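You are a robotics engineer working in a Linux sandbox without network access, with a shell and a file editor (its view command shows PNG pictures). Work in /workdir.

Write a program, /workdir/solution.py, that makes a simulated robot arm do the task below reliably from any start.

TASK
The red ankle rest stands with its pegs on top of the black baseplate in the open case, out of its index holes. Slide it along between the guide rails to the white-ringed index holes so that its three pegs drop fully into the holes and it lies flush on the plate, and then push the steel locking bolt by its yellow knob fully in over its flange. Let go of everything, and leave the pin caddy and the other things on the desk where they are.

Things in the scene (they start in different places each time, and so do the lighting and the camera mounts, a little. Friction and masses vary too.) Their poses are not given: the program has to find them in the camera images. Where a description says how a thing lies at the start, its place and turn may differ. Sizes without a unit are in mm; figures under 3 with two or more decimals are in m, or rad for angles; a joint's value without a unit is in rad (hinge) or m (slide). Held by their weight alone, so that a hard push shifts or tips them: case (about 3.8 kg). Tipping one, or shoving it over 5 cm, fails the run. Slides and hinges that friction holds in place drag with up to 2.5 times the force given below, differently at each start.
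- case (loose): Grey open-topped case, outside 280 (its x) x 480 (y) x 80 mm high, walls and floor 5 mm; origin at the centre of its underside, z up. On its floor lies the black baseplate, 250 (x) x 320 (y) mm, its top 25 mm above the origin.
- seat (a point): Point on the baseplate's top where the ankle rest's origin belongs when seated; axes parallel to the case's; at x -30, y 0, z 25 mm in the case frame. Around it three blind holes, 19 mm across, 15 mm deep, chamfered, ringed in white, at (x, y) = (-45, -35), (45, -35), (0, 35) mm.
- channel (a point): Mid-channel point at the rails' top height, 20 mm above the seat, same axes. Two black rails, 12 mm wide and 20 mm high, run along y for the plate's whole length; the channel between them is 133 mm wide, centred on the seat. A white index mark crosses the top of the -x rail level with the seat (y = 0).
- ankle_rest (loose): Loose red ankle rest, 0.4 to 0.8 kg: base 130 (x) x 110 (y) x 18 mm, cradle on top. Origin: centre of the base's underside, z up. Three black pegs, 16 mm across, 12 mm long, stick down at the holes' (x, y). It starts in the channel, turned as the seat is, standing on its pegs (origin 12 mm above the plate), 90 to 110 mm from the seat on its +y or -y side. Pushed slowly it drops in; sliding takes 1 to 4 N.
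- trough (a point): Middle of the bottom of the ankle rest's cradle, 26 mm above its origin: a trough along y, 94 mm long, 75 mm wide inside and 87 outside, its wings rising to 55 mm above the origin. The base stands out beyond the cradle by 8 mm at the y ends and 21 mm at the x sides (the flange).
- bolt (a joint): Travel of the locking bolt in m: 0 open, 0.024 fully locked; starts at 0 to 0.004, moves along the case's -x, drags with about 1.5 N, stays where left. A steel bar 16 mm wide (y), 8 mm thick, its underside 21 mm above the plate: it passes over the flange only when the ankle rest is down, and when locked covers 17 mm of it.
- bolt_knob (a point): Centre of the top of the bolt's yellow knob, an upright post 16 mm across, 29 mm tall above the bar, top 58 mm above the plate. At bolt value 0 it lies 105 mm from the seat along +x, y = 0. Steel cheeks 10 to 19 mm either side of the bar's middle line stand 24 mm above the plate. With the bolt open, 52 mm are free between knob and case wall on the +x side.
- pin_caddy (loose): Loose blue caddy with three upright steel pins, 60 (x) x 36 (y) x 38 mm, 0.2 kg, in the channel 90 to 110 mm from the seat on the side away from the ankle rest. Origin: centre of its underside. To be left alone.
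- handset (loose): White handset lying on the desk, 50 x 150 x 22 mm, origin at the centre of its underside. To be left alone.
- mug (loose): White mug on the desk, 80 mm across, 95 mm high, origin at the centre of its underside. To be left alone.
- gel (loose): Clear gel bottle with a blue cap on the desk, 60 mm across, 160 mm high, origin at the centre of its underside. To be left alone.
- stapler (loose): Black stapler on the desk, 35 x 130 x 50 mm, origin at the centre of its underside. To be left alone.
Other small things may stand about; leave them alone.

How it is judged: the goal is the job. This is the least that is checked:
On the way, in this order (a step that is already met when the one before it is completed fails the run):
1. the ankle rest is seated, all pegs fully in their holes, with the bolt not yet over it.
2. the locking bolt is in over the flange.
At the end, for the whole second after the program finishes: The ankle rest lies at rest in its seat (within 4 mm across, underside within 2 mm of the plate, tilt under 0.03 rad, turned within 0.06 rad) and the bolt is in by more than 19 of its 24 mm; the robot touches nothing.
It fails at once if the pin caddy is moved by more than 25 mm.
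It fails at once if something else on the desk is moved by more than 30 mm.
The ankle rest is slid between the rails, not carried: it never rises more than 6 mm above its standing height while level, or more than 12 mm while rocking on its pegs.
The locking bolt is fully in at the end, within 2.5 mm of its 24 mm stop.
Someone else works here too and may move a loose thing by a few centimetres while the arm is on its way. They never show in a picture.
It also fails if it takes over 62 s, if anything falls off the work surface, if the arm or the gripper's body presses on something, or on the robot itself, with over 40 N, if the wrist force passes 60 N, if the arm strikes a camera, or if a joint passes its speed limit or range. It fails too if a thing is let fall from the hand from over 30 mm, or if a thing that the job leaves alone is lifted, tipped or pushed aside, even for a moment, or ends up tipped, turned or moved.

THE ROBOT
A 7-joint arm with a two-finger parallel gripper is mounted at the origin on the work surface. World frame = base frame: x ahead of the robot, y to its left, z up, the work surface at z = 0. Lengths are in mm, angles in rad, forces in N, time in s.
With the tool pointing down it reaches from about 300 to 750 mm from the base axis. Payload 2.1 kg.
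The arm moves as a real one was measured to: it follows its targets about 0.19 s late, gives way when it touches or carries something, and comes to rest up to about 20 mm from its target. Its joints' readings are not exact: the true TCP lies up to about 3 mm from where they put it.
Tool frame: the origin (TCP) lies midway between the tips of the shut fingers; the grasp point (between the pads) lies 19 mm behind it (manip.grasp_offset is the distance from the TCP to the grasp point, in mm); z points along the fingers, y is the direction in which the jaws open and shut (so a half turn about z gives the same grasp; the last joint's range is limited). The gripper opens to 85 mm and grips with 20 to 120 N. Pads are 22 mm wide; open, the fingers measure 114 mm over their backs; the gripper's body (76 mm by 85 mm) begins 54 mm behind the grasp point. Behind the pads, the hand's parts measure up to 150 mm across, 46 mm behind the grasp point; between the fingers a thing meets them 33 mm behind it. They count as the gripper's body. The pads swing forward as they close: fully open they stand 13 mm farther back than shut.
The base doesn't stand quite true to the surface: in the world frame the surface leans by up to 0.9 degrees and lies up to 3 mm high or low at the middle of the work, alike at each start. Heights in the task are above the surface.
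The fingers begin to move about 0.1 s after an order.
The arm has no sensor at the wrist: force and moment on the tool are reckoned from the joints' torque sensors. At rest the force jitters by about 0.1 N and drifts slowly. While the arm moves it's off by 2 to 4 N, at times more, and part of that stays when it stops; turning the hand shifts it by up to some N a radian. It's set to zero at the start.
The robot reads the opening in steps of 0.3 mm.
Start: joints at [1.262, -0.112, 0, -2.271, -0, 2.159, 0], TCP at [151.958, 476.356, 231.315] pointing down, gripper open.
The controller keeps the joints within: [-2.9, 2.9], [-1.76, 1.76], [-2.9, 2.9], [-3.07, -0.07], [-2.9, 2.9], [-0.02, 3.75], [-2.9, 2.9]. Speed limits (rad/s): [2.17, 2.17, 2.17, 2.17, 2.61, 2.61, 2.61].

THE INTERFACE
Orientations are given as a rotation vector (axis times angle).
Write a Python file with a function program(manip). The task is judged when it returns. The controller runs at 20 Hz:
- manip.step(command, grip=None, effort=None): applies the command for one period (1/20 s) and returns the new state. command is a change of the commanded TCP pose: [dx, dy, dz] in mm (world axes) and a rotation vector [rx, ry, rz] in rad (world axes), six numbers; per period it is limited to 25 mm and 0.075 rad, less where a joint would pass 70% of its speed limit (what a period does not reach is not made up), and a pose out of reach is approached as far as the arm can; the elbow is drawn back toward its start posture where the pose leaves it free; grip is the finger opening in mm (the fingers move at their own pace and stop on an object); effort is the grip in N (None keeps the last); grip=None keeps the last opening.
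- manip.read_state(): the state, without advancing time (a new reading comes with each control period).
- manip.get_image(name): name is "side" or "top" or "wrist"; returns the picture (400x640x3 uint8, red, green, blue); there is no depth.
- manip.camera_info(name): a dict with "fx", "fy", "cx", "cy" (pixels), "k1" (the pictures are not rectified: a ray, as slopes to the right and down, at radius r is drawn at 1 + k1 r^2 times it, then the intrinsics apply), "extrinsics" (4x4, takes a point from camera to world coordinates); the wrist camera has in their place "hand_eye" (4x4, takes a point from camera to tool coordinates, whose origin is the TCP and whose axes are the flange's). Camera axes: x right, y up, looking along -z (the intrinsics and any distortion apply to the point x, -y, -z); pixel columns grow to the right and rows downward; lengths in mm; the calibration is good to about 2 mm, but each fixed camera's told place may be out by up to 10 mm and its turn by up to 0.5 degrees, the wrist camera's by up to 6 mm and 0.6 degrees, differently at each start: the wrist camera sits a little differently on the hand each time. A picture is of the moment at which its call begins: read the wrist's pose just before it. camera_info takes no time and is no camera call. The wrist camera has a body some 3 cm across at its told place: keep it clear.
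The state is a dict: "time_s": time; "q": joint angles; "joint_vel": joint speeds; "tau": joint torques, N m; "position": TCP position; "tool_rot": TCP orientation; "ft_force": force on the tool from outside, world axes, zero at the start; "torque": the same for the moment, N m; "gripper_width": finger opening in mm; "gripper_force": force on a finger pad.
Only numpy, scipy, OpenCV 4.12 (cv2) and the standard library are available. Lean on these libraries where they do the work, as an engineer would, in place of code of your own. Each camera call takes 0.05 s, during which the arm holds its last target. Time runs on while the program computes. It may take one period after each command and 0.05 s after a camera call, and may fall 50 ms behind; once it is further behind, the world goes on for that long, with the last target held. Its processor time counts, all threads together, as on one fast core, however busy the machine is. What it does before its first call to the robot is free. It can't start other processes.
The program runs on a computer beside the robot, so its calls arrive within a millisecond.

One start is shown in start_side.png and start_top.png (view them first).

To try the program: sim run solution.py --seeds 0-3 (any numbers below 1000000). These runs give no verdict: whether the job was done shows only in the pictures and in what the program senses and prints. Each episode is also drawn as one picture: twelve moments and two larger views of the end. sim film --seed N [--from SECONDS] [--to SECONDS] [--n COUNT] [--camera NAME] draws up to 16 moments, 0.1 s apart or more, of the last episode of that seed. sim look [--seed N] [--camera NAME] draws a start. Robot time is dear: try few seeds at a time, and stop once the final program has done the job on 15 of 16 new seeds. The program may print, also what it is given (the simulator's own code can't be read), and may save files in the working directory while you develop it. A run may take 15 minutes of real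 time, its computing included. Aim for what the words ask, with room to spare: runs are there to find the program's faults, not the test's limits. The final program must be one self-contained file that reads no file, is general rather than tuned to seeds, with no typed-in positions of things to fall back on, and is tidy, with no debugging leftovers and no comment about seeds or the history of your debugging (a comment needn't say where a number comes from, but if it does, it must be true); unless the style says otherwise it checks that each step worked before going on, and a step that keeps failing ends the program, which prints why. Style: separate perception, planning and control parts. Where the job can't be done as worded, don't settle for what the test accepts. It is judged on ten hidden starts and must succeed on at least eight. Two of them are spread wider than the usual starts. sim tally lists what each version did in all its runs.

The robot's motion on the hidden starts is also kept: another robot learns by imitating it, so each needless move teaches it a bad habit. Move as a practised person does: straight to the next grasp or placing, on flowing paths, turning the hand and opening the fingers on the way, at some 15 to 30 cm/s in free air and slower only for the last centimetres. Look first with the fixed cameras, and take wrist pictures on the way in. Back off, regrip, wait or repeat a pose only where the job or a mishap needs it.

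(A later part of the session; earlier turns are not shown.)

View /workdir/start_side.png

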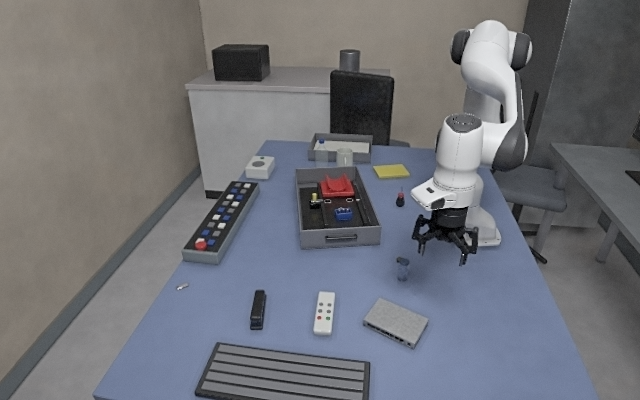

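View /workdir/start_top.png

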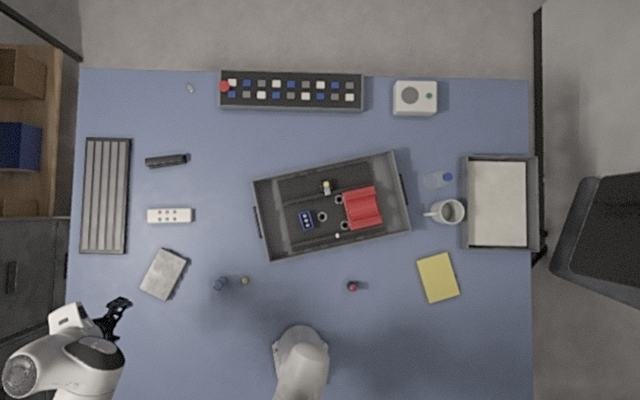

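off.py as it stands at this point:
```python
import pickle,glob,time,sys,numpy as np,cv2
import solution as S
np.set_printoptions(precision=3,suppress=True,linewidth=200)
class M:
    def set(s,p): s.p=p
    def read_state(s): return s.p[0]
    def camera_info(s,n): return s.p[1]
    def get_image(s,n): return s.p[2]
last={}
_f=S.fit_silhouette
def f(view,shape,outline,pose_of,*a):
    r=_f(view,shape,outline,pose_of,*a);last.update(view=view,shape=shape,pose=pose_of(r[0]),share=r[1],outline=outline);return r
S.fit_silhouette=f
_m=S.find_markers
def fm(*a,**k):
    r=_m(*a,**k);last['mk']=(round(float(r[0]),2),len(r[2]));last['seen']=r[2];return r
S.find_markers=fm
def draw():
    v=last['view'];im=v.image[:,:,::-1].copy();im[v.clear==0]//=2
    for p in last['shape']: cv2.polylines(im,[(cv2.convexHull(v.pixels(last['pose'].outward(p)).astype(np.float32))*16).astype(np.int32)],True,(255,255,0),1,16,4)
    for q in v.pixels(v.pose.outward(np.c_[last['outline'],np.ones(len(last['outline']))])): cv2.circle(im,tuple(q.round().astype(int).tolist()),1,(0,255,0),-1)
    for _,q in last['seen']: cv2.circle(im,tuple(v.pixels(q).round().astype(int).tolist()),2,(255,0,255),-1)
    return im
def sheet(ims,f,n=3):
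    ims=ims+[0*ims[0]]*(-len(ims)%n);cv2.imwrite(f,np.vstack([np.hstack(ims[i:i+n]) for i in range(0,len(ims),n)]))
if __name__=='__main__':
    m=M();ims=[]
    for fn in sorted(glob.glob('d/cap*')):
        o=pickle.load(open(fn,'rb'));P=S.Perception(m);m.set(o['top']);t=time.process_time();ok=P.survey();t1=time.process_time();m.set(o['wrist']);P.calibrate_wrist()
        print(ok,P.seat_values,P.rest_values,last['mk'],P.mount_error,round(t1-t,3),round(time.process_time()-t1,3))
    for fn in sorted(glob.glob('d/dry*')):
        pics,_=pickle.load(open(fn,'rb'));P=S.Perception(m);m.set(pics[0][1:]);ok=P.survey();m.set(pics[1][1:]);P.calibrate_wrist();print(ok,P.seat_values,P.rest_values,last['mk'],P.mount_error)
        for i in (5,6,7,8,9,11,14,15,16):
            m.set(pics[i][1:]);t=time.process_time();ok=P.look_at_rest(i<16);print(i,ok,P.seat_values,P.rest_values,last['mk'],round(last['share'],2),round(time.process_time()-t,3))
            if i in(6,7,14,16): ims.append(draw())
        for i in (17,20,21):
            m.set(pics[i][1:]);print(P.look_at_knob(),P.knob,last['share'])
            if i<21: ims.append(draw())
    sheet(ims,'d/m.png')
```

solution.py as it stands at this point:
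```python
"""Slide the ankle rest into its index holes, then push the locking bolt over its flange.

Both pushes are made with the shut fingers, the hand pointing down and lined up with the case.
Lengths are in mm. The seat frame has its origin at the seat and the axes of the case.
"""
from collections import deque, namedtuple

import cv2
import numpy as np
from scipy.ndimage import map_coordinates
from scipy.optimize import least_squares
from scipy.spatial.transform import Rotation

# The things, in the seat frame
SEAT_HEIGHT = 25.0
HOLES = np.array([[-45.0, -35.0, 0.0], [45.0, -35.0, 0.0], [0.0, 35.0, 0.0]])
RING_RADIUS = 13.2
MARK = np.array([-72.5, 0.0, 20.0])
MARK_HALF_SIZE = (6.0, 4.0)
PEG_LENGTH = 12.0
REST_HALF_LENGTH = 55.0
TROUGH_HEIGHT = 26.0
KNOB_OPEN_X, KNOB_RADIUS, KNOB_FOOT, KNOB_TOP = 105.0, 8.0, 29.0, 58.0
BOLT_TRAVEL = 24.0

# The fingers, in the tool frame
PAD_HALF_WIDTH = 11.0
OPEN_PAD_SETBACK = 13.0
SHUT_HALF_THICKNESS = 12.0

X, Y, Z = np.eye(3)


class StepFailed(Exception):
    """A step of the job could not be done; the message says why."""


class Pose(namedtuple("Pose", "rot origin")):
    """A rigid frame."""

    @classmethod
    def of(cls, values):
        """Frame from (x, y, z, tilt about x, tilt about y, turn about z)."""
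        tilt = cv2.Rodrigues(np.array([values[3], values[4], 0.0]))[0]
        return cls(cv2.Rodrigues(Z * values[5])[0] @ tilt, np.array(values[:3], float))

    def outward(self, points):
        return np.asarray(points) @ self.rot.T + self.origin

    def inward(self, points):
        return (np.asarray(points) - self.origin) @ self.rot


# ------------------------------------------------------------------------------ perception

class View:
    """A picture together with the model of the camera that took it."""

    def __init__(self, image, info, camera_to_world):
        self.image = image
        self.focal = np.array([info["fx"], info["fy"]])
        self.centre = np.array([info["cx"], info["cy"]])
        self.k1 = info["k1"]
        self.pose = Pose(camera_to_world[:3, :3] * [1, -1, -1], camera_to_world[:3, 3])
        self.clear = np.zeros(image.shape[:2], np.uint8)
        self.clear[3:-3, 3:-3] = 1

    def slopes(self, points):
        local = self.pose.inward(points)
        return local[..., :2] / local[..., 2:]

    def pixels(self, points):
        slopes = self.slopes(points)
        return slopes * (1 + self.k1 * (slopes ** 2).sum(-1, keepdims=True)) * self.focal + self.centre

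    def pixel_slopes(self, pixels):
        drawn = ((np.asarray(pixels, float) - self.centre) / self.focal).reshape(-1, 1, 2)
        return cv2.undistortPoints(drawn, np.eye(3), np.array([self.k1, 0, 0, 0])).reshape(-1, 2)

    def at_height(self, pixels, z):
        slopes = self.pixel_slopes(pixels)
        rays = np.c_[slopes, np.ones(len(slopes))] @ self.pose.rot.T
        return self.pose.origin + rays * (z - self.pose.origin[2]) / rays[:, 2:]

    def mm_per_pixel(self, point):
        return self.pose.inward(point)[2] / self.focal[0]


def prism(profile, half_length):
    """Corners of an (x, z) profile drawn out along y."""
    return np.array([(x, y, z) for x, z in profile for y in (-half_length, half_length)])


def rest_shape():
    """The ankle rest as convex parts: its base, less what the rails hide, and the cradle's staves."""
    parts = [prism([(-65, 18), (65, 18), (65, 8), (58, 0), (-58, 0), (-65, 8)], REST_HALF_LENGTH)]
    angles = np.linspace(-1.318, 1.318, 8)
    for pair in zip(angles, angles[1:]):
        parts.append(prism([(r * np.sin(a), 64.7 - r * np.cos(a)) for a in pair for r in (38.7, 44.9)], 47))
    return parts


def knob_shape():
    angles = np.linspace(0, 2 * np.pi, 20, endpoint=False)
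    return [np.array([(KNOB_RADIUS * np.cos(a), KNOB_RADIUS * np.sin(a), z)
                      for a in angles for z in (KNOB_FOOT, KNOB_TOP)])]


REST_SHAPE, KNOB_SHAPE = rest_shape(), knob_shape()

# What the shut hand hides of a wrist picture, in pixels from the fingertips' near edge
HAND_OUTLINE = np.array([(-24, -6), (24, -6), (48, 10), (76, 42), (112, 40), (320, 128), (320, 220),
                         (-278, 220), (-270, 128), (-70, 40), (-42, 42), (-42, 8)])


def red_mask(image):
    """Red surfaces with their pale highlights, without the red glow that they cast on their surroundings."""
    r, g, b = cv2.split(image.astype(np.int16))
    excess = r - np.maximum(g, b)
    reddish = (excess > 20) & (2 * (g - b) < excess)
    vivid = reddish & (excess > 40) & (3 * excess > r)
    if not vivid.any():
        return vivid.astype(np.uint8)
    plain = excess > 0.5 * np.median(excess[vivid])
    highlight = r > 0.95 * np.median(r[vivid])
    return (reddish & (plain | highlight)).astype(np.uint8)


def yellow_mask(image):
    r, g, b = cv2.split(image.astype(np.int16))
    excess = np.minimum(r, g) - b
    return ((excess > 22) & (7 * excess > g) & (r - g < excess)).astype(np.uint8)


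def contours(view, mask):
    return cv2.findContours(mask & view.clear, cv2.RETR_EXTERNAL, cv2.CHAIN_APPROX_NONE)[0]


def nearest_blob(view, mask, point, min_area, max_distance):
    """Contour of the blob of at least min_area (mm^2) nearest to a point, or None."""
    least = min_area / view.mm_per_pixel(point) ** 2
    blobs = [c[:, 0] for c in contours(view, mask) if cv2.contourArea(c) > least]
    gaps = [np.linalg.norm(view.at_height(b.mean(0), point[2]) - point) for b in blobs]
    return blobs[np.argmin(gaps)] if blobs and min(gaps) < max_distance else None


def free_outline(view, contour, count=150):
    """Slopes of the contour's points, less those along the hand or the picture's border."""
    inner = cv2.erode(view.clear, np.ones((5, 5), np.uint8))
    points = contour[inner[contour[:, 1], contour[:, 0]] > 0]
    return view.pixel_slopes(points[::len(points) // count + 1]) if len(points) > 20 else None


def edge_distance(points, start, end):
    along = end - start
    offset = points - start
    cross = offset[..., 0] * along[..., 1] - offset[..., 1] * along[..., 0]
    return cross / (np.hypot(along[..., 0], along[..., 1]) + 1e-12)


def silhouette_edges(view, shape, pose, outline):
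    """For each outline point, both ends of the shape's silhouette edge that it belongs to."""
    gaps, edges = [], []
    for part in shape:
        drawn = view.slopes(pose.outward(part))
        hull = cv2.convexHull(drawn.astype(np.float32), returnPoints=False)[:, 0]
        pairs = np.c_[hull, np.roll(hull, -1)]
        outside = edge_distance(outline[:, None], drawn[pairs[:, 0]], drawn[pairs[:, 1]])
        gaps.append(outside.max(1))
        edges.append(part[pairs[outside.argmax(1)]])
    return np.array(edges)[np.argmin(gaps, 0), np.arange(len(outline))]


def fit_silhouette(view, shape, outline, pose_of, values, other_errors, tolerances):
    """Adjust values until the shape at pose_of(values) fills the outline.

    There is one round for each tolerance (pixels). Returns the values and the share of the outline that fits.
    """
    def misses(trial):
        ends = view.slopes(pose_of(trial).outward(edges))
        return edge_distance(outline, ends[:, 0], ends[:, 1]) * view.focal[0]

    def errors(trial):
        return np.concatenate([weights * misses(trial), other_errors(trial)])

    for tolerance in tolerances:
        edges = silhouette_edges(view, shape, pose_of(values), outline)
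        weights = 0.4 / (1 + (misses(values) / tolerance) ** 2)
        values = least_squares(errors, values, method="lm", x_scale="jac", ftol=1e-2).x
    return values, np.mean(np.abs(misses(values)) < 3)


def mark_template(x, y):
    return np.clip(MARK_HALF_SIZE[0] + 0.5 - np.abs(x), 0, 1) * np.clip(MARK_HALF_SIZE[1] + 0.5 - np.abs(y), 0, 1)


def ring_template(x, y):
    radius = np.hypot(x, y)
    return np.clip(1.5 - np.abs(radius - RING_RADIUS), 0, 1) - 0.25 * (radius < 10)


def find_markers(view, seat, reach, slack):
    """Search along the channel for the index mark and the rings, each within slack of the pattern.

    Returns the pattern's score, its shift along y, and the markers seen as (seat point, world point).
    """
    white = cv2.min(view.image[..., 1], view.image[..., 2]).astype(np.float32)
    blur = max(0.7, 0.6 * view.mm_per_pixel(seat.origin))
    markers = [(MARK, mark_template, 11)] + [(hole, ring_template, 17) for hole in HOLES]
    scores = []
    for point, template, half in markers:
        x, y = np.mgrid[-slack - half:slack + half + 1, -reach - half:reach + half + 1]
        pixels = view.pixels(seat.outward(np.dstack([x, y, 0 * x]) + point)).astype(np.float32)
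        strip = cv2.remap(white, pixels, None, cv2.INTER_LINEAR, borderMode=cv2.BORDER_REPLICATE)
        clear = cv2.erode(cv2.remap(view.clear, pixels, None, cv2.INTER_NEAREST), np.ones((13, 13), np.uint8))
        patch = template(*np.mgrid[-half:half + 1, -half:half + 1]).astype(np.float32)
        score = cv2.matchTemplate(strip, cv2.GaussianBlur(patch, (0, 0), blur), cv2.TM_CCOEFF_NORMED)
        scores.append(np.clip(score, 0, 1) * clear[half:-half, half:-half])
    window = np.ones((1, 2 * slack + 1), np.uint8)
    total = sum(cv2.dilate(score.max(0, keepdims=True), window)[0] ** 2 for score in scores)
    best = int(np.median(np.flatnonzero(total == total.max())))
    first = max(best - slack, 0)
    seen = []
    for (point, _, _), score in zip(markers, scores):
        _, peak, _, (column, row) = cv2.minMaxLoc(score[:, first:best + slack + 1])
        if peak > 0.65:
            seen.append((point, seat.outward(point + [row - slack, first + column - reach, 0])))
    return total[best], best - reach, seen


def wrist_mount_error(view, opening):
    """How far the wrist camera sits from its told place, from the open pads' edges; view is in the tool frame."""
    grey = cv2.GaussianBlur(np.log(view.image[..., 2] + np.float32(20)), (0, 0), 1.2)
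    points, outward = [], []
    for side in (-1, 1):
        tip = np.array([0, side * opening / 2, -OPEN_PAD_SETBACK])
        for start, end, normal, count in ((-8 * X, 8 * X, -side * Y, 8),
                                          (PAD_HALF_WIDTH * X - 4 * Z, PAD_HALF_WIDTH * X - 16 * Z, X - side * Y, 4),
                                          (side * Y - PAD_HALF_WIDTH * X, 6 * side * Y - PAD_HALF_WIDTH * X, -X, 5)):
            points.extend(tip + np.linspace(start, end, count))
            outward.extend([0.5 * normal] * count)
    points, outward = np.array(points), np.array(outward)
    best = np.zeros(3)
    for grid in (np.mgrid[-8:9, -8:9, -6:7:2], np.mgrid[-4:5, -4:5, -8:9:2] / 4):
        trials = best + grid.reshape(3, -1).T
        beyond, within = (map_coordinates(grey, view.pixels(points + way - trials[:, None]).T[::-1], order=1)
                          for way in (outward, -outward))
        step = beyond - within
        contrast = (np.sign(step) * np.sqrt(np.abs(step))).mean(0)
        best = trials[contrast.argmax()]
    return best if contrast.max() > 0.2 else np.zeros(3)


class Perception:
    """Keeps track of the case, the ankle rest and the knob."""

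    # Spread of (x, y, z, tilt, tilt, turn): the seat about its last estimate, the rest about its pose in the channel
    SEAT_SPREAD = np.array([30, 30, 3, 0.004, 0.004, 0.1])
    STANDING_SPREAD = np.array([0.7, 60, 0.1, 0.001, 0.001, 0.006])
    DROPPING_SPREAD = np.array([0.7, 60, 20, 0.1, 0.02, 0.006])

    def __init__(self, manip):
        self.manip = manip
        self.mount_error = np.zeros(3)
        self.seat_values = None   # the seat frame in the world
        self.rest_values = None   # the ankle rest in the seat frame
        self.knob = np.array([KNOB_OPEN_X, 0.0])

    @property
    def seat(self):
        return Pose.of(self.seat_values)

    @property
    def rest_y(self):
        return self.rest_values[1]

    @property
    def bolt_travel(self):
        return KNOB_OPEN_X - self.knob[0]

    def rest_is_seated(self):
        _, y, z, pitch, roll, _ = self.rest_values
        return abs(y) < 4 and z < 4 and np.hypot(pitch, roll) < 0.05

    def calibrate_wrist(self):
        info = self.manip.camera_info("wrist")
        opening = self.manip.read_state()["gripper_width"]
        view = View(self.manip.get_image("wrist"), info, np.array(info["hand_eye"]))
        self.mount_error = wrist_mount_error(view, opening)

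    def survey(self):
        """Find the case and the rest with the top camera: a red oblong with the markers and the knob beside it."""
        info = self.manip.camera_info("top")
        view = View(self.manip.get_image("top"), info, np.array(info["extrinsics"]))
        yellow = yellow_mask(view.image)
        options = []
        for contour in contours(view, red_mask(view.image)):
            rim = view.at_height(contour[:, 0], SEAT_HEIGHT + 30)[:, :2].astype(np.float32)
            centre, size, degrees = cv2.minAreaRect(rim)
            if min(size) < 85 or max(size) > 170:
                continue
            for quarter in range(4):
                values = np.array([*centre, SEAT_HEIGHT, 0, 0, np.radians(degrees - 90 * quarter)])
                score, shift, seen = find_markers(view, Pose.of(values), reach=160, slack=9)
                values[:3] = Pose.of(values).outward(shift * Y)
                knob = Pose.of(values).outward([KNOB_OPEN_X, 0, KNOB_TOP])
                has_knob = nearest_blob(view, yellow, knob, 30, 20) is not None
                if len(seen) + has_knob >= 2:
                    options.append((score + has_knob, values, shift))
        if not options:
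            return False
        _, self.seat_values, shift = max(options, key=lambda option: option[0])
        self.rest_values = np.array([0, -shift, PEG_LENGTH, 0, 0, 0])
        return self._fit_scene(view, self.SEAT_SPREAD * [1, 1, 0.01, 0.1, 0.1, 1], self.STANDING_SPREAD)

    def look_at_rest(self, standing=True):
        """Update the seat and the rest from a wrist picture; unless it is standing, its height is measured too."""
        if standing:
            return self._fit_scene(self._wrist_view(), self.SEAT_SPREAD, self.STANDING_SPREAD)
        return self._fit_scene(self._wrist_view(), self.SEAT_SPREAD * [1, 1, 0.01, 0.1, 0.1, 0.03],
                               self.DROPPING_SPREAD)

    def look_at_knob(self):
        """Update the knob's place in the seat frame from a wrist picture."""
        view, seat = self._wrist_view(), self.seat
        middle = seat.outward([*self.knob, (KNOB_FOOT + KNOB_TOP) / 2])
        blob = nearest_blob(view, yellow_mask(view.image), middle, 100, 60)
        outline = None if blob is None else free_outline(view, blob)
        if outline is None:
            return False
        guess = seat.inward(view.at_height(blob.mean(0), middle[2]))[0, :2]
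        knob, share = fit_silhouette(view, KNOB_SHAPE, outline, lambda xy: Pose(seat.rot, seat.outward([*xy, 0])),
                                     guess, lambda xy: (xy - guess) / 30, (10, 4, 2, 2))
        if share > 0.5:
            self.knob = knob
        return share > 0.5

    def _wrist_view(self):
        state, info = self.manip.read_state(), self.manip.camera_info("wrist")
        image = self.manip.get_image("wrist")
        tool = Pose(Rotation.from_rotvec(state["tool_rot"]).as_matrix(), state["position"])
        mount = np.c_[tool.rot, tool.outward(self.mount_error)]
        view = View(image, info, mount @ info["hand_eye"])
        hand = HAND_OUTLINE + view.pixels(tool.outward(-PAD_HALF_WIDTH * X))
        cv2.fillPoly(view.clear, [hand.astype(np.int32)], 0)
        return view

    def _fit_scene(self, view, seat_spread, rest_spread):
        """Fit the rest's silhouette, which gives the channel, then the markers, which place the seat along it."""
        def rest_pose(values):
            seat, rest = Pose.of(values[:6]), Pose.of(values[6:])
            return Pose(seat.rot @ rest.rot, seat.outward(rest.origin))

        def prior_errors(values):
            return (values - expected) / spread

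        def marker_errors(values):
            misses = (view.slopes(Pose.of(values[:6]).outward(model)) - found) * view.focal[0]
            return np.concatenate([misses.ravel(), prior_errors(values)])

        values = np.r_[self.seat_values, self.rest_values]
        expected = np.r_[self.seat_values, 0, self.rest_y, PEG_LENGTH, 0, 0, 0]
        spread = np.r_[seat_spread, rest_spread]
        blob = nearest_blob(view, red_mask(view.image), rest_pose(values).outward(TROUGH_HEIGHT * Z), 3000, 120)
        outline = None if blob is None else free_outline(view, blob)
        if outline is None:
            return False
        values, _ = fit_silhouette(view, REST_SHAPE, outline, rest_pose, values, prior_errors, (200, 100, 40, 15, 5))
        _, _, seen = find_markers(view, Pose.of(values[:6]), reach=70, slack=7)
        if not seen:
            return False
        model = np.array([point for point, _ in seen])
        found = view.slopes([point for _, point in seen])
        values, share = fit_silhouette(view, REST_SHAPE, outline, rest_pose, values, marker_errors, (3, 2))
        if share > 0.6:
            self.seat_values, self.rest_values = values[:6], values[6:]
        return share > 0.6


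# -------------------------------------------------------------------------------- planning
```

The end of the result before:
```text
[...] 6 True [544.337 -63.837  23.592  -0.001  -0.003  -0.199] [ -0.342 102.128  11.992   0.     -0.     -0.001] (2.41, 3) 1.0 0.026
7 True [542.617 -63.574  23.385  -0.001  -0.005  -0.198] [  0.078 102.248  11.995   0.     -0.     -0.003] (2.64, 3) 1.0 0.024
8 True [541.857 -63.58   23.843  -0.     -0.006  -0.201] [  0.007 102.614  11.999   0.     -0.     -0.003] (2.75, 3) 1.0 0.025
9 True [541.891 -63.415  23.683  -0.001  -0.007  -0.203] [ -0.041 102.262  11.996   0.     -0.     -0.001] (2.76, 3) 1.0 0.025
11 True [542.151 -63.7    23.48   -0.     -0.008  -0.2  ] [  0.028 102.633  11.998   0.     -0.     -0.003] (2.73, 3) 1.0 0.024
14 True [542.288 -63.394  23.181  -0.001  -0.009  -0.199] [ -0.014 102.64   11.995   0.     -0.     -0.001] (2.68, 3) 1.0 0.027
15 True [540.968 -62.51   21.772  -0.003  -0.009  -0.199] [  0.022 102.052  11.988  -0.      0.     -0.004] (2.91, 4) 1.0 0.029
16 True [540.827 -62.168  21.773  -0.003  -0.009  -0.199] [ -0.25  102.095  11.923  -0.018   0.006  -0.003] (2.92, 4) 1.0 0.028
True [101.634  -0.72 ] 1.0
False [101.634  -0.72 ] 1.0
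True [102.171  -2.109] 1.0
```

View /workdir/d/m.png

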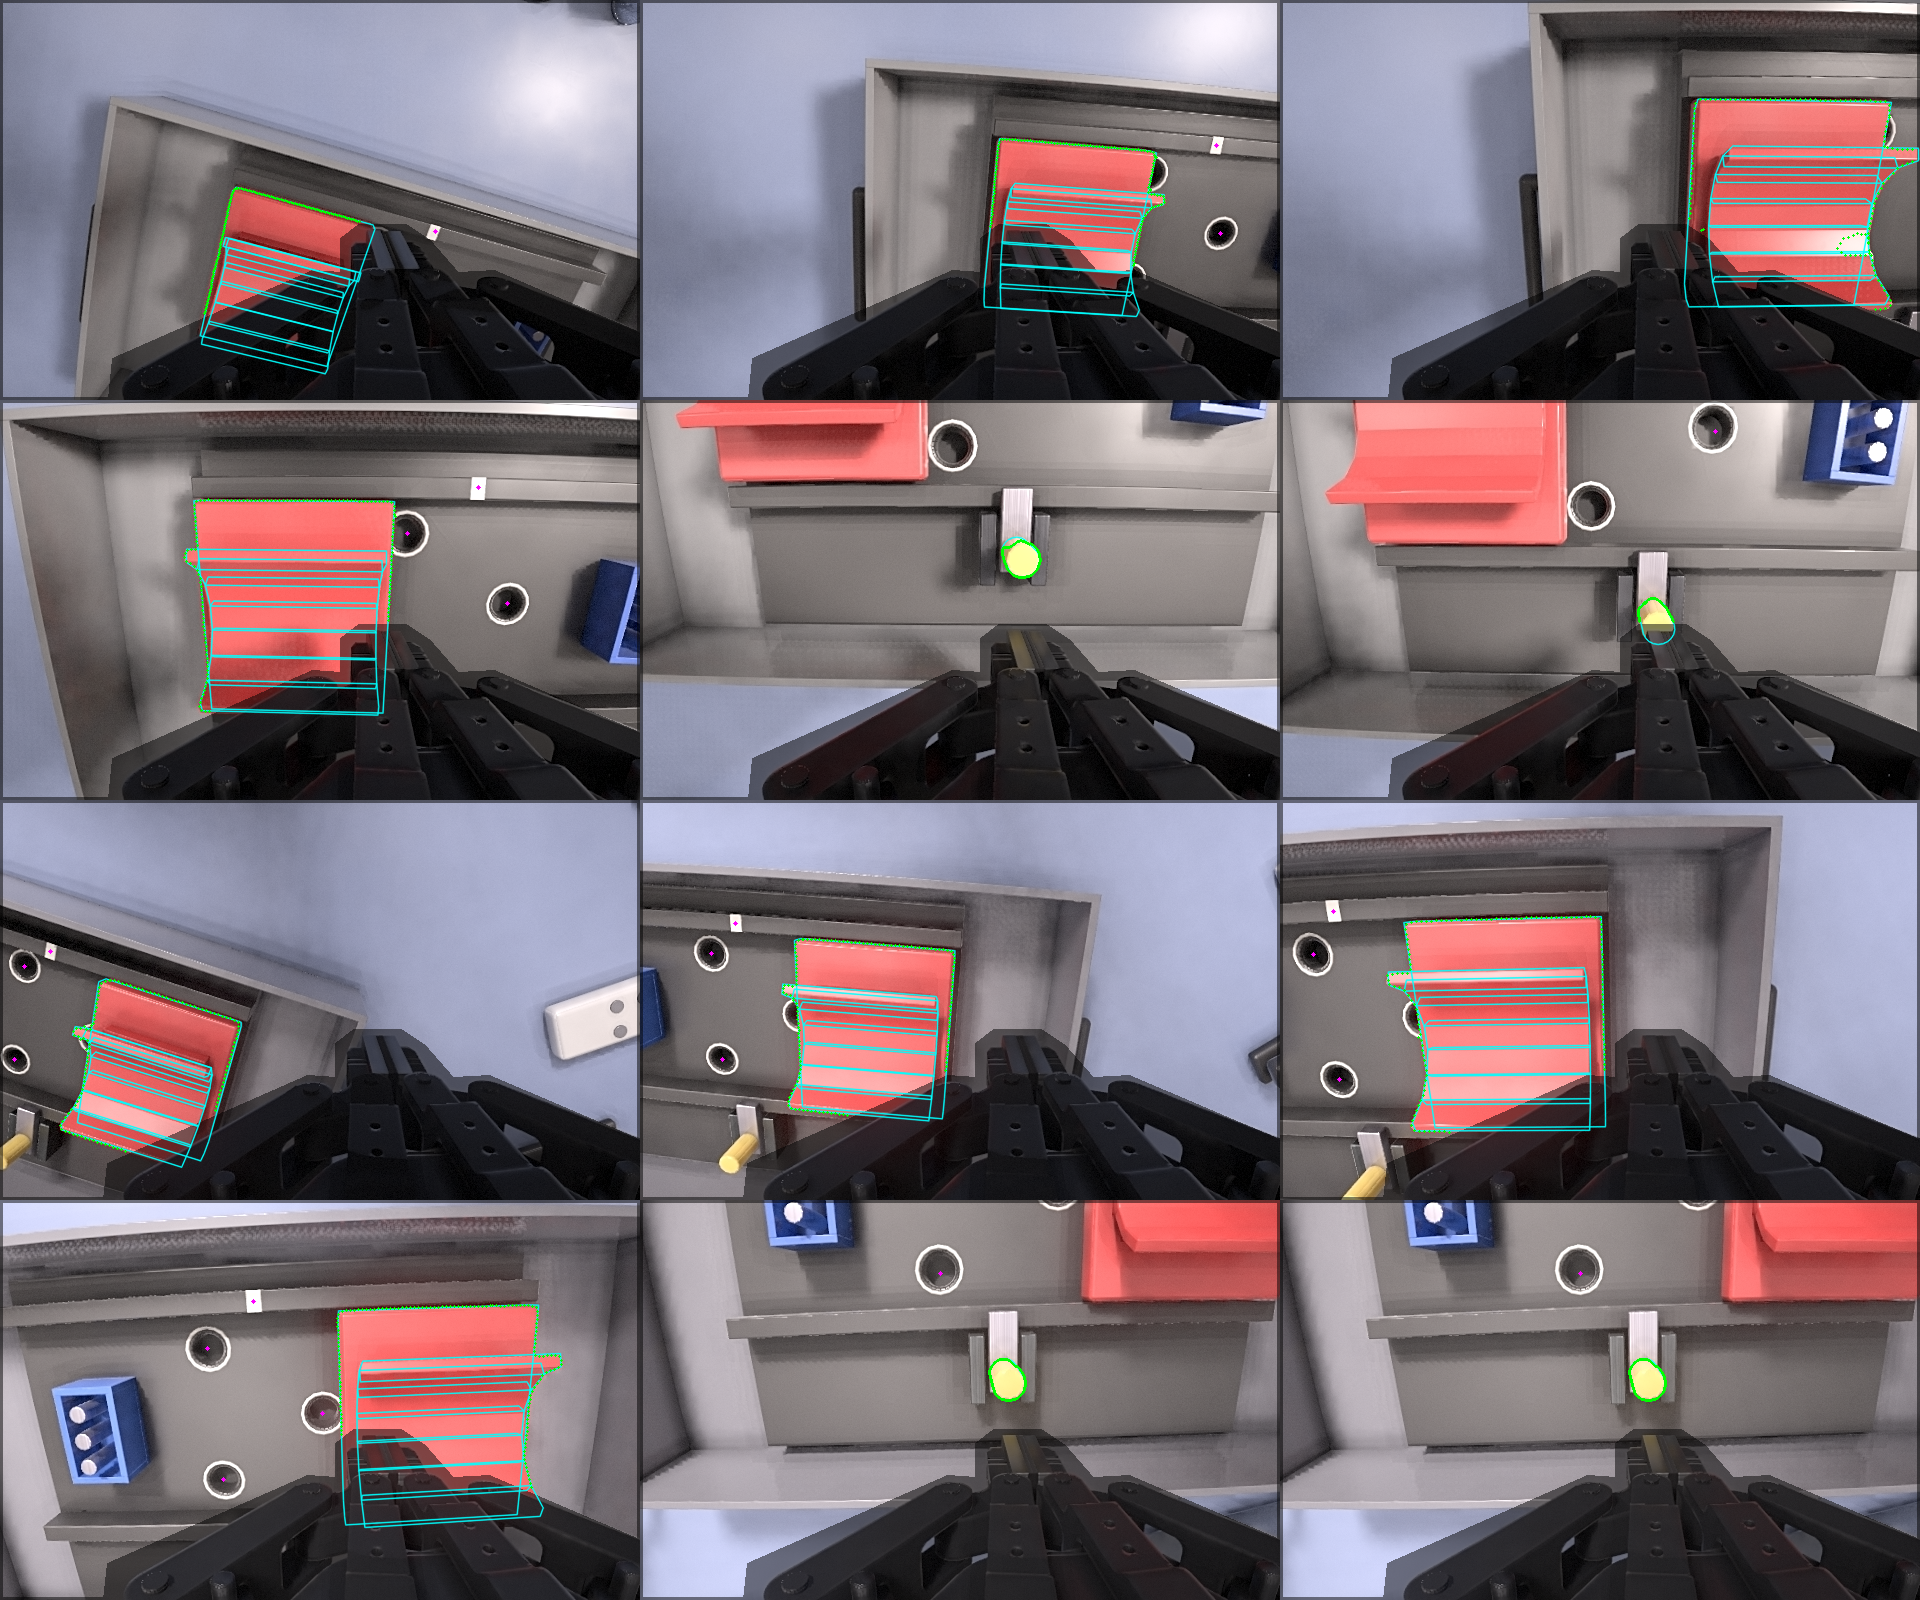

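```bash
cd /workdir; python3 - <<'E'
s=open('solution.py').read()
s=s[:s.index('# -------------------------------------------------------------------------------- planning')]
def rep(a,b):
    global s
    assert a in s,a
    s=s.replace(a,b)
rep("ends[:, 1]) * view.focal[0]\n","ends[:, 1]) * view.focal[0] + 0.5   # contours run inside a blob\n")
rep("""        weights = 0.4 / (1 + (misses(values) / tolerance) ** 2)
""","""        shaded = edges[..., 2].min(1) == 0   # an underside's edge fades into its shadow
        weights = np.where(shaded, 0.1, 0.4) / (1 + (misses(values) / tolerance) ** 2)
""")
rep("""    parts = [prism([(-65, 18), (65, 18), (65, 8), (58, 0), (-58, 0), (-65, 8)], REST_HALF_LENGTH)]
""","""    sides = prism([(-65, 17), (65, 17), (65, 8), (58, 0), (-58, 0), (-65, 8)], REST_HALF_LENGTH)
    parts = [np.r_[sides, prism([(-64, 18), (64, 18)], REST_HALF_LENGTH - 1)]]
""")
rep("""        if not seen:
            return False
        model = np.array([point for point, _ in seen])
        found = view.slopes([point for _, point in seen])
""","""        if need_marker and not seen:
            return False
        pairs = np.reshape(seen, (-1, 2, 3))
        model, found = pairs[:, 0], view.slopes(pairs[:, 1])
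""")
rep("seat_spread, rest_spread):","seat_spread, rest_spread, need_marker=True):")
a=s.index("    def look_at_rest");b=s.index("    def look_at_knob")
s=s[:a]+'''    def look_at_rest(self):
        """Update the seat and the rest, standing on its pegs, from a wrist picture."""
        return self._fit_scene(self._wrist_view(), self.SEAT_SPREAD, self.STANDING_SPREAD, need_marker=False)

    def look_at_seating(self):
        """Measure from a wrist picture how far the rest is from the index mark, and how high and level it lies."""
        return self._fit_scene(self._wrist_view(), self.SEAT_SPREAD * [1, 1, 0.01, 0.1, 0.1, 0.03],
                               self.DROPPING_SPREAD)

'''+s[b:]
rep("[30, 30, 3, 0.004, 0.004, 0.1]","[30, 30, 1.5, 0.003, 0.003, 0.1]")
rep("[0.7, 60, 20, 0.1, 0.02, 0.006]","[1.0, 60, 20, 0.1, 0.02, 0.02]")
s+='''# -------------------------------------------------------------------------------- planning

# A point of a route in the seat frame, the speed toward it, and the distance at which it counts as passed
Waypoint = namedtuple("Waypoint", "point speed radius")

FREE_SPEED, DESCENT_SPEED, SLIDE_SPEED, CREEP_SPEED = 270.0, 110.0, 70.0, 20.0
TRAVEL_HEIGHT = 165.0        # above everything on the desk
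CLEAR_HEIGHT = 85.0          # above everything in the case
REST_PUSH_HEIGHT = 15.0
KNOB_PUSH_HEIGHT = 40.0
APPROACH_GAP = 13.0          # between the fingers and the thing that they come down beside


def hand_rotation(seat_turn):
    """Pointing down with the jaws along the channel, which puts the wrist camera over the marked rail."""
    return Rotation.from_euler("xz", [np.pi, seat_turn])


def behind_rest(rest_y, side, gap):
    return np.array([0, rest_y + side * (REST_HALF_LENGTH + SHUT_HALF_THICKNESS + gap), REST_PUSH_HEIGHT])


def behind_knob(knob, gap):
    return np.array([knob[0] + KNOB_RADIUS + PAD_HALF_WIDTH + gap, knob[1], KNOB_PUSH_HEIGHT])


def above(point, height):
    return np.array([point[0], point[1], height])


def route_over_desk(goal):
    return [Waypoint(above(goal, TRAVEL_HEIGHT), FREE_SPEED, 70),
            Waypoint(above(goal, CLEAR_HEIGHT), 160, 14)]


def route_over_case(start, goal):
    return [Waypoint(above(start, CLEAR_HEIGHT + 10), 180, 30),
            Waypoint(above(goal, CLEAR_HEIGHT), 200, 14)]


def route_down(goal):
    return [Waypoint(goal, DESCENT_SPEED, 4)]


def route_out(start, away):
    """Ease off a thing that has been pushed, and start to rise."""
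    return [Waypoint(start + 8 * away + 4 * Z, SLIDE_SPEED, 3)]


def route_up(start, height=CLEAR_HEIGHT):
    return [Waypoint(above(start, height), 180, 1)]


# --------------------------------------------------------------------------------- control

PERIOD = 0.05


def limited(vector, size):
    return vector * min(1.0, size / (np.linalg.norm(vector) + 1e-12))


class Arm:
    """Steers a smooth reference pose and keeps the lagging, yielding arm on it."""

    LAG = 0.19
    ACCELERATION, BRAKING = 800.0, 450.0
    TURN_RATE, TURN_ACCELERATION = 0.95, 3.0
    GAIN, INTEGRAL_GAIN, MAX_TRIM = 0.4, 2.5, 25.0

    def __init__(self, manip):
        self.manip = manip
        state = manip.read_state()
        self.reference = np.array(state["position"], float)
        self.command = self.reference.copy()
        self.rotation = Rotation.from_rotvec(state["tool_rot"])
        self.velocity, self.spin, self.trim = np.zeros((3, 3))
        self.history = deque([(state["time_s"], *self.reference)], maxlen=12)
        self.forces = deque([state["ft_force"]], maxlen=8)
        self.force_bias = np.zeros(3)

    @property
    def position(self):
        return self.manip.read_state()["position"]

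    @property
    def force(self):
        return np.mean(list(self.forces)[-2:], axis=0) - self.force_bias

    def zero_force(self):
        self.force_bias = np.median(self.forces, axis=0)

    def steer(self, goal, rotation, speed):
        """Go one period toward a pose, braking so as to stop at it."""
        due = self.manip.read_state()["time_s"] + PERIOD
        dt = min(due - self.history[-1][0], 2 * PERIOD)
        way = goal - self.reference
        wanted = limited(way / (dt + PERIOD), min(speed, np.sqrt(2 * self.BRAKING * np.linalg.norm(way))))
        self.velocity = self.velocity + limited(wanted - self.velocity, self.ACCELERATION * dt)
        self.reference = self.reference + self.velocity * dt
        self.history.append((due, *self.reference))

        wanted = limited(5 * (rotation * self.rotation.inv()).as_rotvec(), self.TURN_RATE)
        self.spin = self.spin + limited(wanted - self.spin, self.TURN_ACCELERATION * dt)
        turn = limited(self.spin * dt, 0.07)
        self.rotation = Rotation.from_rotvec(turn) * self.rotation

        times, *track = np.transpose(self.history)
        error = [np.interp(due - PERIOD - self.LAG, times, axis) for axis in track] - self.position
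        self.trim = limited(self.trim + self.INTEGRAL_GAIN * error * dt, self.MAX_TRIM)
        move = limited(self.reference + self.trim + self.GAIN * error - self.command, 24.0)
        self.command = self.command + move
        self.forces.append(self.manip.step(np.r_[move, turn], grip=0, effort=40)["ft_force"])

    def give_way(self):
        """Stop driving into whatever is holding the hand back."""
        self.reference = np.array(self.position, float)
        self.velocity = np.zeros(3)
        self.trim = self.trim / 2
        self.history.clear()
        self.history.append((self.manip.read_state()["time_s"], *self.reference))


class Job:
    """The two steps of the job, each one checked and tried again if it did not work."""

    ATTEMPTS = 3
    LOOK_INTERVAL = 0.3
    BUMP_FORCE, SEAT_FORCE, BOLT_FORCE = 10.0, 9.0, 8.0

    def __init__(self, manip):
        self.manip = manip
        self.eyes = Perception(manip)
        if not any(self.eyes.survey() for _ in range(self.ATTEMPTS)):
            raise StepFailed("the top camera does not show the ankle rest beside its seat")
        self.eyes.calibrate_wrist()
        self.arm = Arm(manip)
        self.last_look = self.last_sighting = -np.inf

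    @property
    def now(self):
        return self.manip.read_state()["time_s"]

    @property
    def hand(self):
        return self.eyes.seat.inward(self.arm.position)

    @property
    def reference(self):
        return self.eyes.seat.inward(self.arm.reference)

    def steer(self, point, speed):
        self.arm.steer(self.eyes.seat.outward(point), hand_rotation(self.eyes.seat_values[5]), speed)

    def glance(self, look):
        if self.now - self.last_look > self.LOOK_INTERVAL:
            self.last_look = self.now
            if look():
                self.last_sighting = self.now

    def follow(self, plan, look=None, look_within=0.0):
        """Follow the route plan(), planned anew each period as the pictures come in. False on a bump."""
        for index in range(len(plan())):
            while True:
                route = plan()
                point, speed, radius = route[index]
                if np.linalg.norm(point - self.reference) < radius:
                    break
                self.steer(point, speed)
                if -self.arm.force @ limited(self.arm.velocity, 1.0) > self.BUMP_FORCE:
                    self.arm.give_way()
                    return False
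                if look and np.linalg.norm(route[-1].point - self.hand) < look_within:
                    self.glance(look)
        return True

    def come_down(self, goal, look, what):
        """Descend from over goal() to it; if it has moved or the fingers bump, go up and come down afresh."""
        for _ in range(self.ATTEMPTS):
            if self.now - self.last_sighting > 3 * self.LOOK_INTERVAL and not self.wait_and_look(look):
                raise StepFailed(f"the wrist camera does not show {what}")
            self.arm.zero_force()
            while True:
                point, speed, radius = route_down(goal())[0]
                way = point - self.reference
                if np.linalg.norm(way) < radius:
                    return
                if np.linalg.norm(way[:2]) > 9 + 0.15 * abs(way[2]):
                    break
                self.steer(point - 0.4 * way[2] * Z * (way[2] < -25), speed)
                if self.arm.force[2] > self.BUMP_FORCE:
                    self.arm.give_way()
                    break
                self.glance(look)
            self.follow(lambda: route_up(self.reference))
            self.follow(lambda: route_up(goal()), look, np.inf)
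        raise StepFailed(f"the fingers cannot get down beside {what}")

    def wait_and_look(self, look):
        point = self.reference
        for _ in range(2 * self.ATTEMPTS):
            self.steer(point, CREEP_SPEED)
            if look():
                return True
        return False

    def push(self, end, direction, speed, max_force, radius=0.0):
        """Push along direction until the hand is at end, or its reference within radius. True if a stop is met."""
        deadline = self.now + 2.0 + abs((end - self.hand) @ direction) / speed
        while (end - self.hand) @ direction > 0.4 and self.now < deadline:
            ahead = (end - self.reference) @ direction
            if abs(ahead) < radius:
                break
            self.steer(end - max(ahead - 10, 0) * direction, speed)
            if -self.arm.force @ self.eyes.seat.rot @ direction > max_force:
                self.arm.give_way()
                return True
        return False

    def slide_rest(self, side):
        """From behind the rest, slide it briskly most of the way, measure what is left, and creep into the holes."""
        eyes, forward = self.eyes, -side * Y
        end = behind_rest(0, side, 0)
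        stopped = self.push(end, forward, SLIDE_SPEED, self.SEAT_FORCE, radius=22)
        for _ in range(self.ATTEMPTS + 1):
            hand = self.arm.position
            eyes.expect_rest_at(side * min(side * eyes.rest_y, side * (self.hand - end)[1]))
            if not eyes.look_at_seating():
                if not self.wait_and_look(eyes.look_at_seating):
                    raise StepFailed("the wrist camera has lost the ankle rest or the index mark")
                hand = self.arm.position
            if stopped or eyes.rest_has_dropped() or side * eyes.rest_y < -1:
                return
            end[1] = eyes.seat.inward(hand)[1] - eyes.rest_y - side * 1.0
            stopped = (self.push(end, forward, SLIDE_SPEED, self.SEAT_FORCE, radius=12)
                       or self.push(end, forward, CREEP_SPEED, self.SEAT_FORCE))

    def seat_rest(self):
        eyes, side = self.eyes, np.sign(self.eyes.rest_y)

        def start():
            return behind_rest(eyes.rest_y, side, APPROACH_GAP)

        if not self.follow(lambda: route_over_desk(start()), eyes.look_at_rest, 260):
            raise StepFailed("the hand met something on its way to the case")
        self.come_down(start, eyes.look_at_rest, "the ankle rest")
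        for _ in range(self.ATTEMPTS):
            self.slide_rest(side)
            route = route_out(self.reference, side * Y)
            self.follow(lambda: route)
            if self.wait_and_look(lambda: eyes.look_at_seating() and eyes.rest_is_seated()):
                return
        raise StepFailed("the ankle rest does not drop fully into its holes")

    def lock_bolt(self):
        eyes, lift_off = self.eyes, self.reference

        def start():
            return behind_knob(eyes.knob, APPROACH_GAP)

        if not self.follow(lambda: route_over_case(lift_off, start()), eyes.look_at_knob, 40):
            raise StepFailed("the hand met something on its way to the knob")
        self.last_sighting = self.now
        for _ in range(self.ATTEMPTS):
            self.come_down(start, eyes.look_at_knob, "the bolt's knob")
            past_stop = behind_knob([KNOB_OPEN_X - BOLT_TRAVEL, eyes.knob[1]], -6)
            stopped = self.push(past_stop, -X, 30, self.BOLT_FORCE)
            felt = BOLT_TRAVEL + 6 - (self.hand - past_stop)[0]
            route = route_out(self.reference, X)
            route += route_up(route[0].point + 10 * X)
            self.follow(lambda: route)
            seen = self.wait_and_look(eyes.look_at_knob)
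            print("bolt", stopped, felt, seen, eyes.bolt_travel)
            if stopped and seen and eyes.bolt_travel > BOLT_TRAVEL - 4:
                return
        raise StepFailed("the bolt does not go fully in")


def program(manip):
    cv2.setNumThreads(1)
    try:
        job = Job(manip)
        job.seat_rest()
        job.lock_bolt()
    except StepFailed as failure:
        print(f"Stopped: {failure}.")
    else:
        print("The ankle rest is seated and the bolt is locked.")
'''
rep('''    def rest_is_seated(self):''','''    def expect_rest_at(self, y):
        self.rest_values[1] = y

    def rest_has_dropped(self):
        return self.rest_values[2] < PEG_LENGTH - 4

    def rest_is_seated(self):''')
open('solution.py','w').write(s)
E
cat > wrap.py <<'E'

import pickle as _p
_program=program
np.set_printoptions(precision=3,suppress=True,linewidth=200)
def program(m):
    pics=[];log=[];ev=[]
    class W:
        def __getattr__(s,n): return getattr(m,n)
        def get_image(s,n):
            x=(n,m.read_state(),m.camera_info(n),m.get_image(n));pics.append(x);return x[3]
        def step(s,c,**k):
            st=m.step(c,**k);log.append((c,st));return st
    E={}
    def hook(n):
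        f=getattr(Perception,n)
        def g(s):
            st=m.read_state();pre=(None if s.seat_values is None else s.seat_values.copy(),None if s.rest_values is None else s.rest_values.copy(),s.knob.copy(),s.mount_error)
            r=f(s);E.setdefault('e',s)
            if s.seat_values is not None: ev.append((n,len(pics)-1,st['time_s'],bool(r),s.seat_values.copy(),s.rest_values.copy(),s.knob.copy(),s.seat.inward(st['position']),pre))
            return r
        setattr(Perception,n,g)
    for n in('survey','look_at_rest','look_at_seating','look_at_knob'):hook(n)
    try: _program(W())
    finally:
        print('end',m.read_state()['time_s']);W().get_image('wrist');W().get_image('top');W().get_image('side')
        k=int(pics[0][2]['extrinsics'][0,3]*1000);print('file',k,'mount',E['e'].mount_error)
        _p.dump((pics,log,ev),open(f'd/run_{k}.pkl','wb'))
        for i,e in enumerate(ev):
            if VERB or i==0 or i==len(ev)-1 or ev[i+1][0]!=e[0] or e[0]=='look_at_seating' or not e[3]:
                print(e[0][-7:],f'{e[2]:.2f}',e[3],*((e[6].round(1),) if 'knob' in e[0] else (e[4][:3].round(1),e[4][3:],e[5][:3].round(1),e[5][3:])),'hand',e[7].round(1))
E
cat > t.sh <<'E'
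(cat solution.py; echo "VERB=${2:-0}"; cat wrap.py) > test.py; sim run test.py --seeds $1
E
sed -i 's/P.look_at_rest(i<16)/(P.look_at_rest() if i<16 else P.look_at_seating())/' off.py; python3 off.py && sh t.sh 4-5 1
```

```text
True [531.328 187.779  25.      0.     -0.      0.223] [-0.003 90.183 12.     0.    -0.    -0.   ] (2.76, 4) [-4.25 -4.    2.  ] 0.066 0.017
True [536.071 -50.343  25.      0.     -0.     -0.204] [ -0.03  103.079  12.      0.     -0.     -0.   ] (3.09, 4) [-6.75  0.75  0.5 ] 0.059 0.016
True [533.271 -78.099  25.     -0.     -0.     -0.243] [ -0.083 108.68   12.      0.     -0.     -0.   ] (2.82, 4) [-5.25  1.75  2.5 ] 0.06 0.014
True [ 509.88  -103.532   25.      -0.      -0.       0.037] [-0.003 92.435 12.    -0.    -0.    -0.   ] (2.69, 3) [-1.5   0.25  3.5 ] 0.057 0.016
True [492.475 131.855  25.      0.     -0.     -0.122] [  -0.028 -101.466   12.       0.      -0.      -0.   ] (3.01, 4) [ 2.25  1.5  -1.5 ]
5 True [495.049 129.264  23.898   0.001  -0.001  -0.109] [  -0.284 -102.169   11.988   -0.      -0.       0.001] (2.34, 3) 1.0 0.027
6 True [491.606 131.109  23.929   0.001  -0.001  -0.101] [   0.237 -102.697   12.001    0.       0.      -0.002] (0.65, 1) 1.0 0.028
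7 True [491.999 130.876  23.411   0.001  -0.001  -0.109] [  -0.003 -103.851   11.998    0.      -0.      -0.   ] (1.98, 2) 0.95 0.028
8 True [491.785 131.407  22.264   0.001  -0.002  -0.111] [  -0.039 -103.659   11.995   -0.      -0.       0.   ] (1.05, 1) 0.81 0.028
9 True [491.248 131.849  21.906   0.001  -0.002  -0.108] [   0.28  -103.767   11.998   -0.       0.      -0.002] (0.92, 1) 0.87 0.027
11 True [491.989 131.808  21.535   0.001  -0.002  -0.113] [   0.005 -103.644   11.998   -0.      -0.      -0.   ] (0.91, 1) 0.92 0.027
14 True [491.978 131.889  21.768   0.001  -0.002  -0.112] [   0.    -102.953   12.001    0.       0.      -0.   ] (0.14, 0) 0.71 0.033
15 True [492.441 132.831  21.489   0.002  -0.002  -0.112] [   0.023 -103.883   11.996    0.      -0.       0.002] (1.71, 3) 1.0 0.03
16 True [492.19  132.186  21.489   0.002  -0.002  -0.111] [   0.282 -103.228   12.531    0.012    0.001    0.002] (2.0, 3) 1.0 0.03
True [102.7    -0.041] 0.8679245283018868
True [103.34    0.385] 1.0
True [103.74   -1.336] 0.9863013698630136
True [532.656 -58.005  25.     -0.      0.     -0.213] [-0.036 98.674 12.    -0.     0.    -0.   ] (2.96, 4) [-0.75  0.   -3.5 ]
5 True [543.706 -60.394  25.46    0.     -0.     -0.211] [ 0.006 98.822 12.002  0.    -0.     0.   ] (0.03, 0) 0.94 0.03
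6 True [543.438 -61.48   26.203   0.001  -0.001  -0.197] [ -0.55  101.464  11.999   0.     -0.     -0.004] (2.42, 3) 0.97 0.029
7 True [542.167 -62.018  25.931   0.     -0.002  -0.202] [ -0.437 101.555  11.994   0.     -0.     -0.003] (2.73, 3) 1.0 0.026
8 True [541.992 -61.91   26.009  -0.     -0.003  -0.203] [ -0.417 101.277  11.999   0.     -0.     -0.002] (2.79, 3) 1.0 0.028
9 True [542.146 -62.102  25.904   0.     -0.004  -0.2  ] [ -0.267 101.44   12.      0.     -0.     -0.003] (2.8, 3) 1.0 0.028
11 True [542.044 -61.998  25.941   0.     -0.004  -0.204] [ -0.402 101.489  11.999   0.     -0.     -0.002] (2.76, 3) 1.0 0.029
14 True [542.287 -62.327  24.756   0.001  -0.005  -0.199] [ -0.267 102.02   11.995   0.     -0.     -0.003] (2.65, 3) 1.0 0.03
15 True [541.106 -62.055  23.257  -0.001  -0.006  -0.2  ] [ -0.522 101.478  11.988  -0.     -0.     -0.002] (2.99, 4) 1.0 0.031
16 True [540.748 -61.682  23.257  -0.001  -0.006  -0.199] [ -0.467 101.382  11.777  -0.006  -0.     -0.004] (2.82, 4) 1.0 0.03
True [101.418  -1.203] 1.0
False [101.418  -1.203] 1.0
True [101.919  -2.518] 1.0
seed 4: ran (11.55 s)
  peaks (forces smoothed over 0.04 s; joint_speed as a share of its limit): {'wrist_N': 10.7, 'joint_speed': 0.37}
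  printed:
    bolt True 23.380812359254122 True 23.94284123227699
    The ankle rest is seated and the bolt is locked.
    end 10.1
    file 402349 mount [-0.75  0.   -3.5 ]
    survey 0.00 True [532.7 -58.   25. ] [-0.     0.    -0.213] [-0.  98.7 12. ] [-0.  0. -0.] hand [-485.1  441.3  204.1]
    at_rest 1.60 True [543.7 -60.3  27.1] [ 0.    -0.001 -0.209] [  0.  100.7  12. ] [-0. -0.  0.] hand [-224.   286.8  181.1]
    at_rest 1.95 True [543.4 -61.3  27.5] [-0.    -0.002 -0.199] [ -0.6 101.4  12. ] [ 0.    -0.    -0.002] hand [-136.9  248.9  175.3]
    at_rest 2.25 True [542.7 -62.2  26.8] [-0.001 -0.003 -0.203] [ -0.7 101.4  12. ] [ 0.    -0.    -0.003] hand [-63.4 215.4 169.5]
    at_rest 2.60 True [542.2 -62.1  26.4] [-0.001 -0.003 -0.203] [ -0.4 101.4  12. ] [ 0.    -0.    -0.002] hand [-14.1 187.9 140.4]
    at_rest 2.95 True [542.2 -61.8  25.1] [-0.001 -0.004 -0.2  ] [ -0.3 101.6  12. ] [ 0.    -0.    -0.003] hand [ -3.1 184.3  87.6]
    at_rest 3.30 True [542.  -61.7  24.7] [-0.001 -0.005 -0.2  ] [ -0.2 102.   12. ] [ 0.    -0.    -0.002] hand [  1.6 181.8  52.9]
    seating 4.85 True [540.9 -60.7  24.7] [-0.001 -0.005 -0.2  ] [-1.7 33.  11. ] [ 0.012 -0.001  0.004] hand [  2.  101.3  15.1]
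    seating 5.70 True [540.4 -59.7  24.7] [-0.001 -0.005 -0.2  ] [ 0.9 -1.1 -1.3] [ 0.008 -0.006  0.004] hand [-0.4 66.5 15.2]
    seating 5.85 True [540.3 -59.7  24.7] [-0.001 -0.005 -0.2  ] [ 0.9 -1.  -1.3] [ 0.012 -0.005  0.005] hand [-0.7 62.8 15.5]
    at_knob 7.15 True [101.9  -2.9] hand [105.5  10.2  85.4]
    at_knob 7.50 True [101.7  -2.9] hand [136.   -1.7  68.6]
    at_knob 10.05 True [81.1 -2.7] hand [117.1  -0.4  74.3]
seed 5: ran (7.1 s)
  peaks (forces smoothed over 0.04 s; joint_speed as a share of its limit): {'wrist_N': 2.17, 'joint_speed': 0.27}
  printed:
    Stopped: the wrist camera has lost the ankle rest or the index mark.
    end 5.65
    file 412583 mount [ 2.25  1.5  -1.5 ]
    survey 0.00 True [492.5 131.9  25. ] [ 0.    -0.    -0.122] [  -0.  -101.5   12. ] [ 0. -0. -0.] hand [-380.1  299.8  204.1]
    at_rest 1.85 True [492.7 131.4  24.6] [ 0.  -0.  -0.1] [   0.  -103.2   12. ] [ 0. -0.  0.] hand [-146.2    2.6  182.4]
    at_rest 2.20 True [492.6 129.2  24. ] [ 0.001 -0.    -0.106] [  -0.2 -101.4   12. ] [ 0.    -0.     0.002] hand [-95.3 -65.8 176.3]
    at_rest 2.55 True [491.9 129.8  23.8] [ 0.001 -0.001 -0.108] [  -0.  -103.4   12. ] [-0.    -0.     0.001] hand [ -31.  -143.7  168. ]
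    at_rest 2.85 True [491.9 131.   22.9] [ 0.001 -0.001 -0.112] [  -0.  -103.7   12. ] [-0.    -0.     0.001] hand [  -5.5 -171.8  135.8]
    at_rest 3.20 True [491.8 131.6  22.3] [ 0.001 -0.001 -0.112] [  -0.  -102.8   12. ] [-0. -0. -0.] hand [   2.2 -183.7   84.2]
    at_rest 3.55 True [491.7 132.2  22.3] [ 0.001 -0.001 -0.111] [  -0.  -100.1   12. ] [-0. -0.  0.] hand [   1.4 -183.4   48.3]
    seating 5.00 False [491.7 132.2  22.3] [ 0.001 -0.001 -0.111] [ -0.  -35.7  12. ] [-0. -0.  0.] hand [   0.9 -102.7   14.2]
    seating 5.10 False [491.7 132.2  22.3] [ 0.001 -0.001 -0.111] [ -0.  -35.7  12. ] [-0. -0.  0.] hand [  1.  -95.4  14.9]
    seating 5.20 False [491.7 132.2  22.3] [ 0.001 -0.001 -0.111] [ -0.  -35.7  12. ] [-0. -0.  0.] hand [  1.  -89.4  15.5]
    seating 5.30 False [491.7 132.2  22.3] [ 0.001 -0.001 -0.111] [ -0.  -35.7  12. ] [-0. -0.  0.] hand [  0.9 -86.8  15.7]
    seating 5.40 False [491.7 132.2  22.3] [ 0.001 -0.001 -0.111] [ -0.  -35.7  12. ] [-0. -0.  0.] hand [  0.9 -86.6  15.7]
    seating 5.50 False [491.7 132.2  22.3] [ 0.001 -0.001 -0.111] [ -0.  -35.7  12. ] [-0. -0.  0.] hand [  0.9 -86.6  15.7]
    seating 5.60 False [491.7 132.2  22.3] [ 0.001 -0.001 -0.111] [ -0.  -35.7  12. ] [-0. -0.  0.] hand [  0.9 -86.6  15.7]
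seed 4 drawn, picture: /workdir/pics/film_8_4.png
seed 5 drawn, picture: /workdir/pics/film_8_5.png
2 run
```

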